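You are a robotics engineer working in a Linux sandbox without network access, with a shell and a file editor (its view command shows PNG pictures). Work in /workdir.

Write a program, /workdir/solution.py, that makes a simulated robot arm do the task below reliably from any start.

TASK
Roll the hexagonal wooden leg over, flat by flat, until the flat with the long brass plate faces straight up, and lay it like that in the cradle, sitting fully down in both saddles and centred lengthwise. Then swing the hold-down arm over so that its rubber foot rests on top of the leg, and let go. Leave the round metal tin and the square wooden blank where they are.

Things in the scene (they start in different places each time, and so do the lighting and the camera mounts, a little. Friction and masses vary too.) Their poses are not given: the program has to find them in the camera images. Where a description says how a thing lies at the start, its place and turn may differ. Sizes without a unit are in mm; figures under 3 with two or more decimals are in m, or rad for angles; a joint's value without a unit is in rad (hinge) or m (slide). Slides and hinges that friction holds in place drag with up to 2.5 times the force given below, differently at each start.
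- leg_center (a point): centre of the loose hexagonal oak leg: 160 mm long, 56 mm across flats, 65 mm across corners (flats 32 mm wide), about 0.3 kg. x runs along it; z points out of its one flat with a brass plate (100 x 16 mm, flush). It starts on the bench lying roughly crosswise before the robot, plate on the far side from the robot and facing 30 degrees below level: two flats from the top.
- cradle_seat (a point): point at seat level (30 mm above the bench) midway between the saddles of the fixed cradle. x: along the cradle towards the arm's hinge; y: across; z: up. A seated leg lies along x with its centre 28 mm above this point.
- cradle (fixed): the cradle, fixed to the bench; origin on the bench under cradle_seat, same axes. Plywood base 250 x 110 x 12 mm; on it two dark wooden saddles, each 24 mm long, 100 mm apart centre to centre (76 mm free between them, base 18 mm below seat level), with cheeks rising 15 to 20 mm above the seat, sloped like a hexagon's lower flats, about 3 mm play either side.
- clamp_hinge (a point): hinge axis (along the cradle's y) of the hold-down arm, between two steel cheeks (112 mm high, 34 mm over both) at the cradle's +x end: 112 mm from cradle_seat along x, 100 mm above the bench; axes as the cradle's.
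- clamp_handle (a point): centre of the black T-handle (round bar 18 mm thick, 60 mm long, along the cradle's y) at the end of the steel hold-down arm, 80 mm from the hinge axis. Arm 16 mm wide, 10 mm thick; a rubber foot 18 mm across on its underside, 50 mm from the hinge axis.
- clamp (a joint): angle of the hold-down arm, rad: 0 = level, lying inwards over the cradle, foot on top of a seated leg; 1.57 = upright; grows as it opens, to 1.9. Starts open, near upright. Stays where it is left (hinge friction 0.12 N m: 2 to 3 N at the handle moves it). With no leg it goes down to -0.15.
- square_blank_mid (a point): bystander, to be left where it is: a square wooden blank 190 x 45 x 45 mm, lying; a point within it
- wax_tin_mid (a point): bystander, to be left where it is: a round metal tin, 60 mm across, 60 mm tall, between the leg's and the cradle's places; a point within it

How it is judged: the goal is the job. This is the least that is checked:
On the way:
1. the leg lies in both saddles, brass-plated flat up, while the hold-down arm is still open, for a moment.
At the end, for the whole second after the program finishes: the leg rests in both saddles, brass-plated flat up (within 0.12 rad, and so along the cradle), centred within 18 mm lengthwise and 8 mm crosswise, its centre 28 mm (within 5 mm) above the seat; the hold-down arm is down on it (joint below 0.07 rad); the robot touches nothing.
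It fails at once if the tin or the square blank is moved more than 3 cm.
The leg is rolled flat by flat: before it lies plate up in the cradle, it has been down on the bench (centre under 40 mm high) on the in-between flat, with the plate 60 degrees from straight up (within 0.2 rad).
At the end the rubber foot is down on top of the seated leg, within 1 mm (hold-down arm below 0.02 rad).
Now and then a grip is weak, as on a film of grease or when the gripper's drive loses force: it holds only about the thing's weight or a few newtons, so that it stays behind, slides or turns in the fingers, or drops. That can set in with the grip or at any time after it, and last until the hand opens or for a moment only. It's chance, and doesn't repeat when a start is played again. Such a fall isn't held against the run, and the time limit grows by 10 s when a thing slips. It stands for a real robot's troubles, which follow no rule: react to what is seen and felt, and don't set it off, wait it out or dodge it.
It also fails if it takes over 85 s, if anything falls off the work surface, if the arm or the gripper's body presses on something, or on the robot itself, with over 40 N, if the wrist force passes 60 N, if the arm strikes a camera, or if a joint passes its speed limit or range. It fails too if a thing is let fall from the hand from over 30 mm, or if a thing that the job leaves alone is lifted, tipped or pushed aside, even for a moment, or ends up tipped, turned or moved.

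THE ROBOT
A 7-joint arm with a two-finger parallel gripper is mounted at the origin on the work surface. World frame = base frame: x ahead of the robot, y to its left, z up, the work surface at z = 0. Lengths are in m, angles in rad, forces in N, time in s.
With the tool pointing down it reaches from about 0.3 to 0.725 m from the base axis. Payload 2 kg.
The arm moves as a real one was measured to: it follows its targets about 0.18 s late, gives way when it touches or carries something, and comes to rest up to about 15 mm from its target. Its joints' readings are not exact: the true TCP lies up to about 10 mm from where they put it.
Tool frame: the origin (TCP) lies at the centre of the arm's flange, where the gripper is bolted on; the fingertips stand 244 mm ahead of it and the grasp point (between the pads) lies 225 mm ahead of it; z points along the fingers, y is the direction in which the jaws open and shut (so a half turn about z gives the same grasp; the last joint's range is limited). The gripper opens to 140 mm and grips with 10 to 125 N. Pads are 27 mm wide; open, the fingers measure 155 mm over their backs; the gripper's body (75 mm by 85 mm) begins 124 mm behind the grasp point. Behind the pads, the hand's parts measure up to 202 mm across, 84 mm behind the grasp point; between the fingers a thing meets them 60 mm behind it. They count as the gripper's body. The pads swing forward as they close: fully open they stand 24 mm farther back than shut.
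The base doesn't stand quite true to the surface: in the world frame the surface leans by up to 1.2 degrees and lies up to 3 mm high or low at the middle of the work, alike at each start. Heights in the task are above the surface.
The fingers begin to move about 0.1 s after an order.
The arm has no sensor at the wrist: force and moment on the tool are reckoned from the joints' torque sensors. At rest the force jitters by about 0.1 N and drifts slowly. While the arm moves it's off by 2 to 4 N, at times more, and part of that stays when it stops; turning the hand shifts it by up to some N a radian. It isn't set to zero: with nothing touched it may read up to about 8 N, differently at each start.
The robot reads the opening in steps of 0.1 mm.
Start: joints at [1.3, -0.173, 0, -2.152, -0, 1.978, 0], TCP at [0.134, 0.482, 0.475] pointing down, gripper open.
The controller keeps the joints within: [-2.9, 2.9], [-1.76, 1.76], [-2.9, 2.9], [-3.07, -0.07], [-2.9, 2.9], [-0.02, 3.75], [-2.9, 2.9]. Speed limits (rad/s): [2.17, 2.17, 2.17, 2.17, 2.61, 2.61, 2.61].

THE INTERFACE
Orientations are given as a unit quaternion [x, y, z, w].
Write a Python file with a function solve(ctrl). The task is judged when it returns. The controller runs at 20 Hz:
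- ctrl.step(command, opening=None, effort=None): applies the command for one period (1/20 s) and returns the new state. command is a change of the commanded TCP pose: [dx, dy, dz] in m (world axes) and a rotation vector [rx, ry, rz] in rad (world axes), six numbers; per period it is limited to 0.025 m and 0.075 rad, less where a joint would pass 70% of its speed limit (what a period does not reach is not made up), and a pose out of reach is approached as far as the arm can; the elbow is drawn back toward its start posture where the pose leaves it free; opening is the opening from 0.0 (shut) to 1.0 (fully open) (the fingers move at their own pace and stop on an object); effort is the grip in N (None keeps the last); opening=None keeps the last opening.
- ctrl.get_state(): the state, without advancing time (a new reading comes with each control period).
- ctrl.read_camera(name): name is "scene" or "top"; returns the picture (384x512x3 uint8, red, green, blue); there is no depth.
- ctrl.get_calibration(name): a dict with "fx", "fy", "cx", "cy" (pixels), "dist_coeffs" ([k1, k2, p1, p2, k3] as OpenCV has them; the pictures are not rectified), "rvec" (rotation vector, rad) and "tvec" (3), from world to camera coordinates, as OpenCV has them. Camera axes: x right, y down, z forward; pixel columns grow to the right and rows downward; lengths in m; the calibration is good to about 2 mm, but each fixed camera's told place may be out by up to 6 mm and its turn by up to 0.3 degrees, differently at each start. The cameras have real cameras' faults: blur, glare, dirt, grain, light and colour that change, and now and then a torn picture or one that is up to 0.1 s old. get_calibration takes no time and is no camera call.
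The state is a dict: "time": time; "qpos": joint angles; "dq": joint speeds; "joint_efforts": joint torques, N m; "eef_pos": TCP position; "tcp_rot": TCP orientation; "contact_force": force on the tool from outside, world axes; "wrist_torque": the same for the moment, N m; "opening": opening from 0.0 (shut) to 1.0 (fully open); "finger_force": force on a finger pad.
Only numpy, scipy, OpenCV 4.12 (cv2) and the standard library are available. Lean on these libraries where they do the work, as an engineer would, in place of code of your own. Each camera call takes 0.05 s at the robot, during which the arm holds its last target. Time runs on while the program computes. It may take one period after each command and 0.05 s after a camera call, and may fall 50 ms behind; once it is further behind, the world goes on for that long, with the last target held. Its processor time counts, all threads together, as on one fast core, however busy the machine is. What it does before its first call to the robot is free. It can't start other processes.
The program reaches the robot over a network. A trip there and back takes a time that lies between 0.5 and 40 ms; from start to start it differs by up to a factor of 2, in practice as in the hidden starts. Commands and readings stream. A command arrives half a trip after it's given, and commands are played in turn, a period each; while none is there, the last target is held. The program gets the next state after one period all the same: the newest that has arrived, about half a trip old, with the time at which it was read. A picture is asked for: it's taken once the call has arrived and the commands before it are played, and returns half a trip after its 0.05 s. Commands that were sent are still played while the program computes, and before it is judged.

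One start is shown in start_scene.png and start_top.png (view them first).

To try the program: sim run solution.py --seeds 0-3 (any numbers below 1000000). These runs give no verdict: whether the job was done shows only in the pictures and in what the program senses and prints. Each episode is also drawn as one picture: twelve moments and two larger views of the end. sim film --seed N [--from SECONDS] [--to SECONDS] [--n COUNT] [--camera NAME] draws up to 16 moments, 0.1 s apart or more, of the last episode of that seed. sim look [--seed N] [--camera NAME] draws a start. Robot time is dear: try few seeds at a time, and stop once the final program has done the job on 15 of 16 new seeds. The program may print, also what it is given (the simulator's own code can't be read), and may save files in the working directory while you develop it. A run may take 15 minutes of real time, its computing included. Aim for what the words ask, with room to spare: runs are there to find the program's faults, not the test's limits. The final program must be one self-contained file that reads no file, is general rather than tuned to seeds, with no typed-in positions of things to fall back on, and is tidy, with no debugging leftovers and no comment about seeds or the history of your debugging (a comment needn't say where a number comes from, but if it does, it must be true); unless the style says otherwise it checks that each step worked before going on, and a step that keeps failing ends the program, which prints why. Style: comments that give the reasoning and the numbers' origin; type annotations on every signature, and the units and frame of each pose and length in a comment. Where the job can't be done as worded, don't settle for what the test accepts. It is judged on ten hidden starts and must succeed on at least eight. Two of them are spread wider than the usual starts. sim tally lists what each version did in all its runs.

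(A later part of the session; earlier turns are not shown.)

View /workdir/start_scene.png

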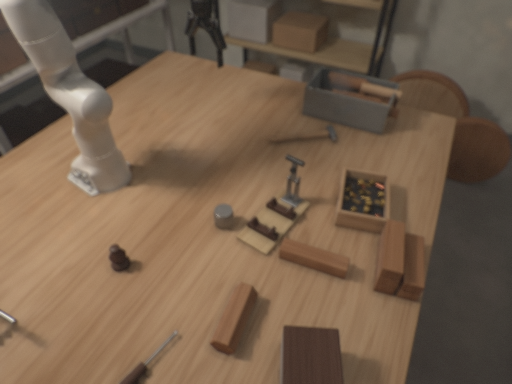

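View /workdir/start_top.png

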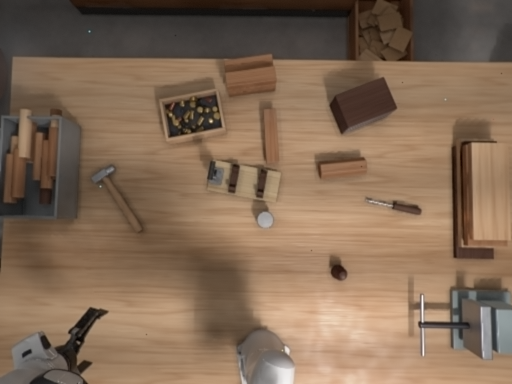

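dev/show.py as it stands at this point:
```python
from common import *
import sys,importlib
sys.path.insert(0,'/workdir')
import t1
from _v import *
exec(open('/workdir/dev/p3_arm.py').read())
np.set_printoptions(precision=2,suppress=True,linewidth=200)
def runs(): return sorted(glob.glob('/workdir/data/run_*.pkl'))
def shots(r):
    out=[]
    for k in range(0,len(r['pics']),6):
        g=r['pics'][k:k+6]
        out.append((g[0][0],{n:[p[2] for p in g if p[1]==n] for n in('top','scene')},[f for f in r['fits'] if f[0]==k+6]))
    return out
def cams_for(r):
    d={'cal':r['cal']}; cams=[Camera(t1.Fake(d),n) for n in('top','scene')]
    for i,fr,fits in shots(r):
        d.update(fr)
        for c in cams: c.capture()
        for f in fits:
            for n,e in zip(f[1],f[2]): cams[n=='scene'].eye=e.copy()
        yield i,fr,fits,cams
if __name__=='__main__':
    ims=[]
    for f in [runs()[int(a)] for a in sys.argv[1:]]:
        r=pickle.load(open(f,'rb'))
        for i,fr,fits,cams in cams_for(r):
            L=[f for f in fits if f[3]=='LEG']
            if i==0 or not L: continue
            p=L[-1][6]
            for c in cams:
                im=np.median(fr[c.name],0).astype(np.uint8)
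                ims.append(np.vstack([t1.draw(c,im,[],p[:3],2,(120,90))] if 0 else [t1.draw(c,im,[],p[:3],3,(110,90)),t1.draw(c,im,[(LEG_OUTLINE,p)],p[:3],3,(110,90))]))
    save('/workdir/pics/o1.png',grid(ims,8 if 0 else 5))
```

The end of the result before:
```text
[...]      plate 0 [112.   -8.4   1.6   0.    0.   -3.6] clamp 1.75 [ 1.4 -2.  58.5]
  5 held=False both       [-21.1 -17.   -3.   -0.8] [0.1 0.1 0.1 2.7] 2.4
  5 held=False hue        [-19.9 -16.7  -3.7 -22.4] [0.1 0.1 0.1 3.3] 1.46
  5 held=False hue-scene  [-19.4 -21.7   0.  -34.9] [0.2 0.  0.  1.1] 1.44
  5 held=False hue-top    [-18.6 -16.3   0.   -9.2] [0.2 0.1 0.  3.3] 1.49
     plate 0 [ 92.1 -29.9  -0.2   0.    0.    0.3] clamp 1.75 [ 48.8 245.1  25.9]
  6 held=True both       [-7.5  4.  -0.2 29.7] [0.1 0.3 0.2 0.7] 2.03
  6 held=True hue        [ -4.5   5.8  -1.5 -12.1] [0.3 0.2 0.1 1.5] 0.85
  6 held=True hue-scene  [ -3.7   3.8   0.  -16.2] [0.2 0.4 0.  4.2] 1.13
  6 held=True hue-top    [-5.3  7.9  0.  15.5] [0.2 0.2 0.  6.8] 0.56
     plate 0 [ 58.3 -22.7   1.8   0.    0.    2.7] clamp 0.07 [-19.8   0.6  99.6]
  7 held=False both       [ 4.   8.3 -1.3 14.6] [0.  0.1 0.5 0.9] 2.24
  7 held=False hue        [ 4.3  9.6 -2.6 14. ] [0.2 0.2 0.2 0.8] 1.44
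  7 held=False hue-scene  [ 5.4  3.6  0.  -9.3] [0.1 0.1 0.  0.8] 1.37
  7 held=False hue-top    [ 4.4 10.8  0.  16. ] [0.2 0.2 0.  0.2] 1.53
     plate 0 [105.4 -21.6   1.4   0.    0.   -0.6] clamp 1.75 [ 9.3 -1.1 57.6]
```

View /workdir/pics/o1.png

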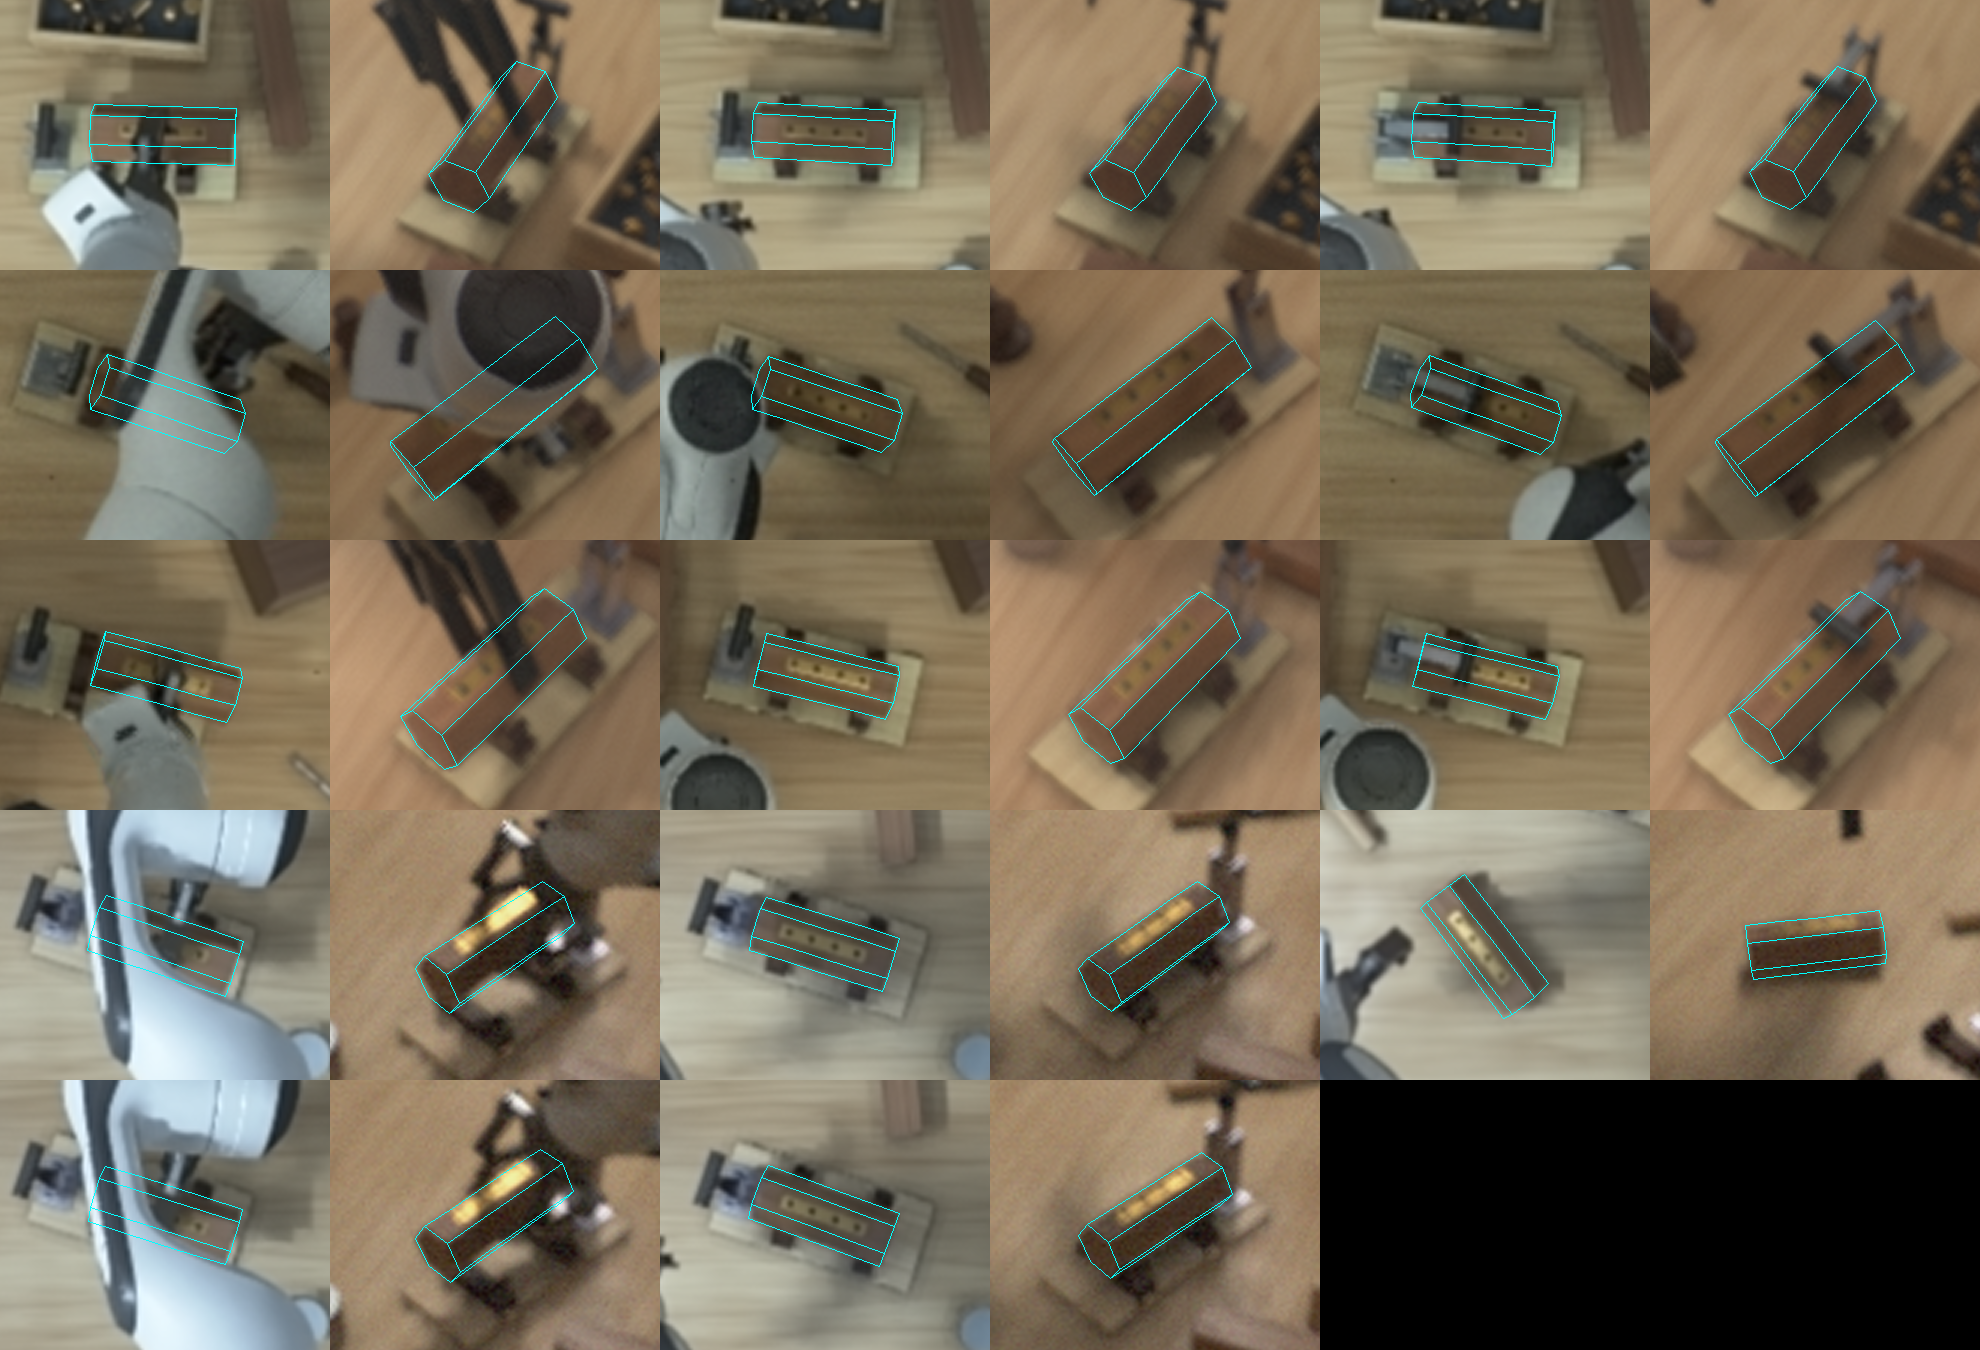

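```bash
cd /workdir/dev; cat > t3.py <<'E'
from show import *
np.set_printoptions(precision=2)
FL={-5:[2,1,0,0,0],-4:[-2],-3:[2,1,0,0,0],-2:[2,1,0,0,0],-1:[-2,-1,0,0,0,0,0]}
strips = [np.array([[x, y, LEG_FLATS / 2] for x in xs for y in (-0.004, 0, 0.004)]) for xs in (np.linspace(-0.04, 0.04, 12), (-0.070, -0.065, -0.060, 0.060, 0.065, 0.070))]
rows=[]
for ri in FL:
    r=pickle.load(open(runs()[ri],'rb'))
    for k,(i,fr,fits,cams) in enumerate(cams_for(r)):
        if k==0 or r['log'][i-1][4] or (k==5 and ri!=-1): continue
        L=[f for f in fits if f[3]=='LEG'];g=L[0][4];fl=FL[ri][k-1]
        p,_=fit(cams,leg_model(None),g,(.03,.03,.008,.1,0,0))
        for f in range(6):
            flat=p+[0,0,0,0,0,f*FLAT]
            for c in cams:
                s=to_body(flat,c.eye);fc=s[2]/np.linalg.norm(s)
                if fc<.2: continue
                m,e=(c.sample(c.features,to_world(flat,st))[0].mean(0) for st in strips)
                rows.append([f==fl%6,ri,k,f,c.name=='top',fc,e[1]/e[0]-m[1]/m[0],m[2]/m[0]-e[2]/e[0],np.log(m[0]/e[0]),e[1]/e[0]])
rows=np.array(rows);print(rows[rows[:,0]==1]);F=rows[rows[:,0]==0];print(F.mean(0),F.std(0));print(F[np.argsort(-F[:,6])[:8]])
E
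python3 t3.py
```

```text
[[ 1.   -5.    2.    1.    1.    0.59  0.21  0.03  0.23  0.73]
 [ 1.   -5.    2.    1.    0.    0.75  0.25  0.07  0.04  0.6 ]
 [ 1.   -5.    4.    0.    1.    0.99  0.58  0.08 -0.1   0.79]
 [ 1.   -5.    4.    0.    0.    0.71  0.6   0.07 -0.07  0.63]
 [ 1.   -3.    1.    2.    0.    0.26  0.29 -0.02  0.04  1.37]
 [ 1.   -3.    2.    1.    1.    0.61  0.3  -0.03  0.15  0.49]
 [ 1.   -3.    2.    1.    0.    0.94  0.63  0.03 -0.03  1.36]
 [ 1.   -3.    4.    0.    1.    0.96  0.55  0.03  0.09  0.44]
 [ 1.   -3.    4.    0.    0.    0.84  0.74  0.03  0.03  0.54]
 [ 1.   -2.    1.    2.    0.    0.23 -0.01  0.09  0.05  0.23]
 [ 1.   -2.    2.    1.    1.    0.58  0.2   0.05  0.23  0.38]
 [ 1.   -2.    2.    1.    0.    0.94  0.65  0.12  0.01  0.59]
 [ 1.   -2.    4.    0.    1.    0.98  0.79  0.05  0.24  0.5 ]
 [ 1.   -2.    4.    0.    0.    0.84  0.94  0.06 -0.03  0.53]
 [ 1.   -1.    2.    5.    1.    0.31  0.15  0.05  0.13  0.32]
 [ 1.   -1.    4.    0.    1.    1.    0.4   0.23  0.12  0.27]
 [ 1.   -1.    4.    0.    0.    0.71  0.33  0.1   0.34 -0.08]
 [ 1.   -1.    5.    0.    1.    0.98  0.7   0.09  0.23  0.51]
 [ 1.   -1.    5.    0.    0.    0.64  0.75  0.16  0.13  0.46]
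 [ 1.   -1.    7.    0.    1.    1.    0.6   0.18  0.12  0.42]
 [ 1.   -1.    7.    0.    0.    0.71  0.57  0.17  0.53  0.01]]
[ 0.   -2.58  2.39  1.82  0.56  0.64 -0.03  0.02 -0.04  0.48] [0.   1.48 1.69 1.96 0.5  0.23 0.12 0.06 0.07 0.21]
[[ 0.   -1.    2.    1.    0.    0.98  0.23  0.05 -0.04  0.77]
 [ 0.   -1.    1.    1.    0.    0.98  0.16 -0.05 -0.01  0.77]
 [ 0.   -5.    4.    1.    1.    0.41  0.1  -0.01 -0.02  0.49]
 [ 0.   -2.    4.    1.    1.    0.34  0.09  0.03 -0.05  0.19]
 [ 0.   -3.    1.    1.    0.    0.95  0.09 -0.04  0.    1.32]
 [ 0.   -3.    2.    0.    0.    0.69  0.08  0.   -0.01  0.56]
 [ 0.   -1.    5.    2.    0.    0.34  0.06  0.02 -0.15  0.37]
 [ 0.   -3.    1.    1.    1.    0.6   0.05 -0.   -0.01  0.49]]
```

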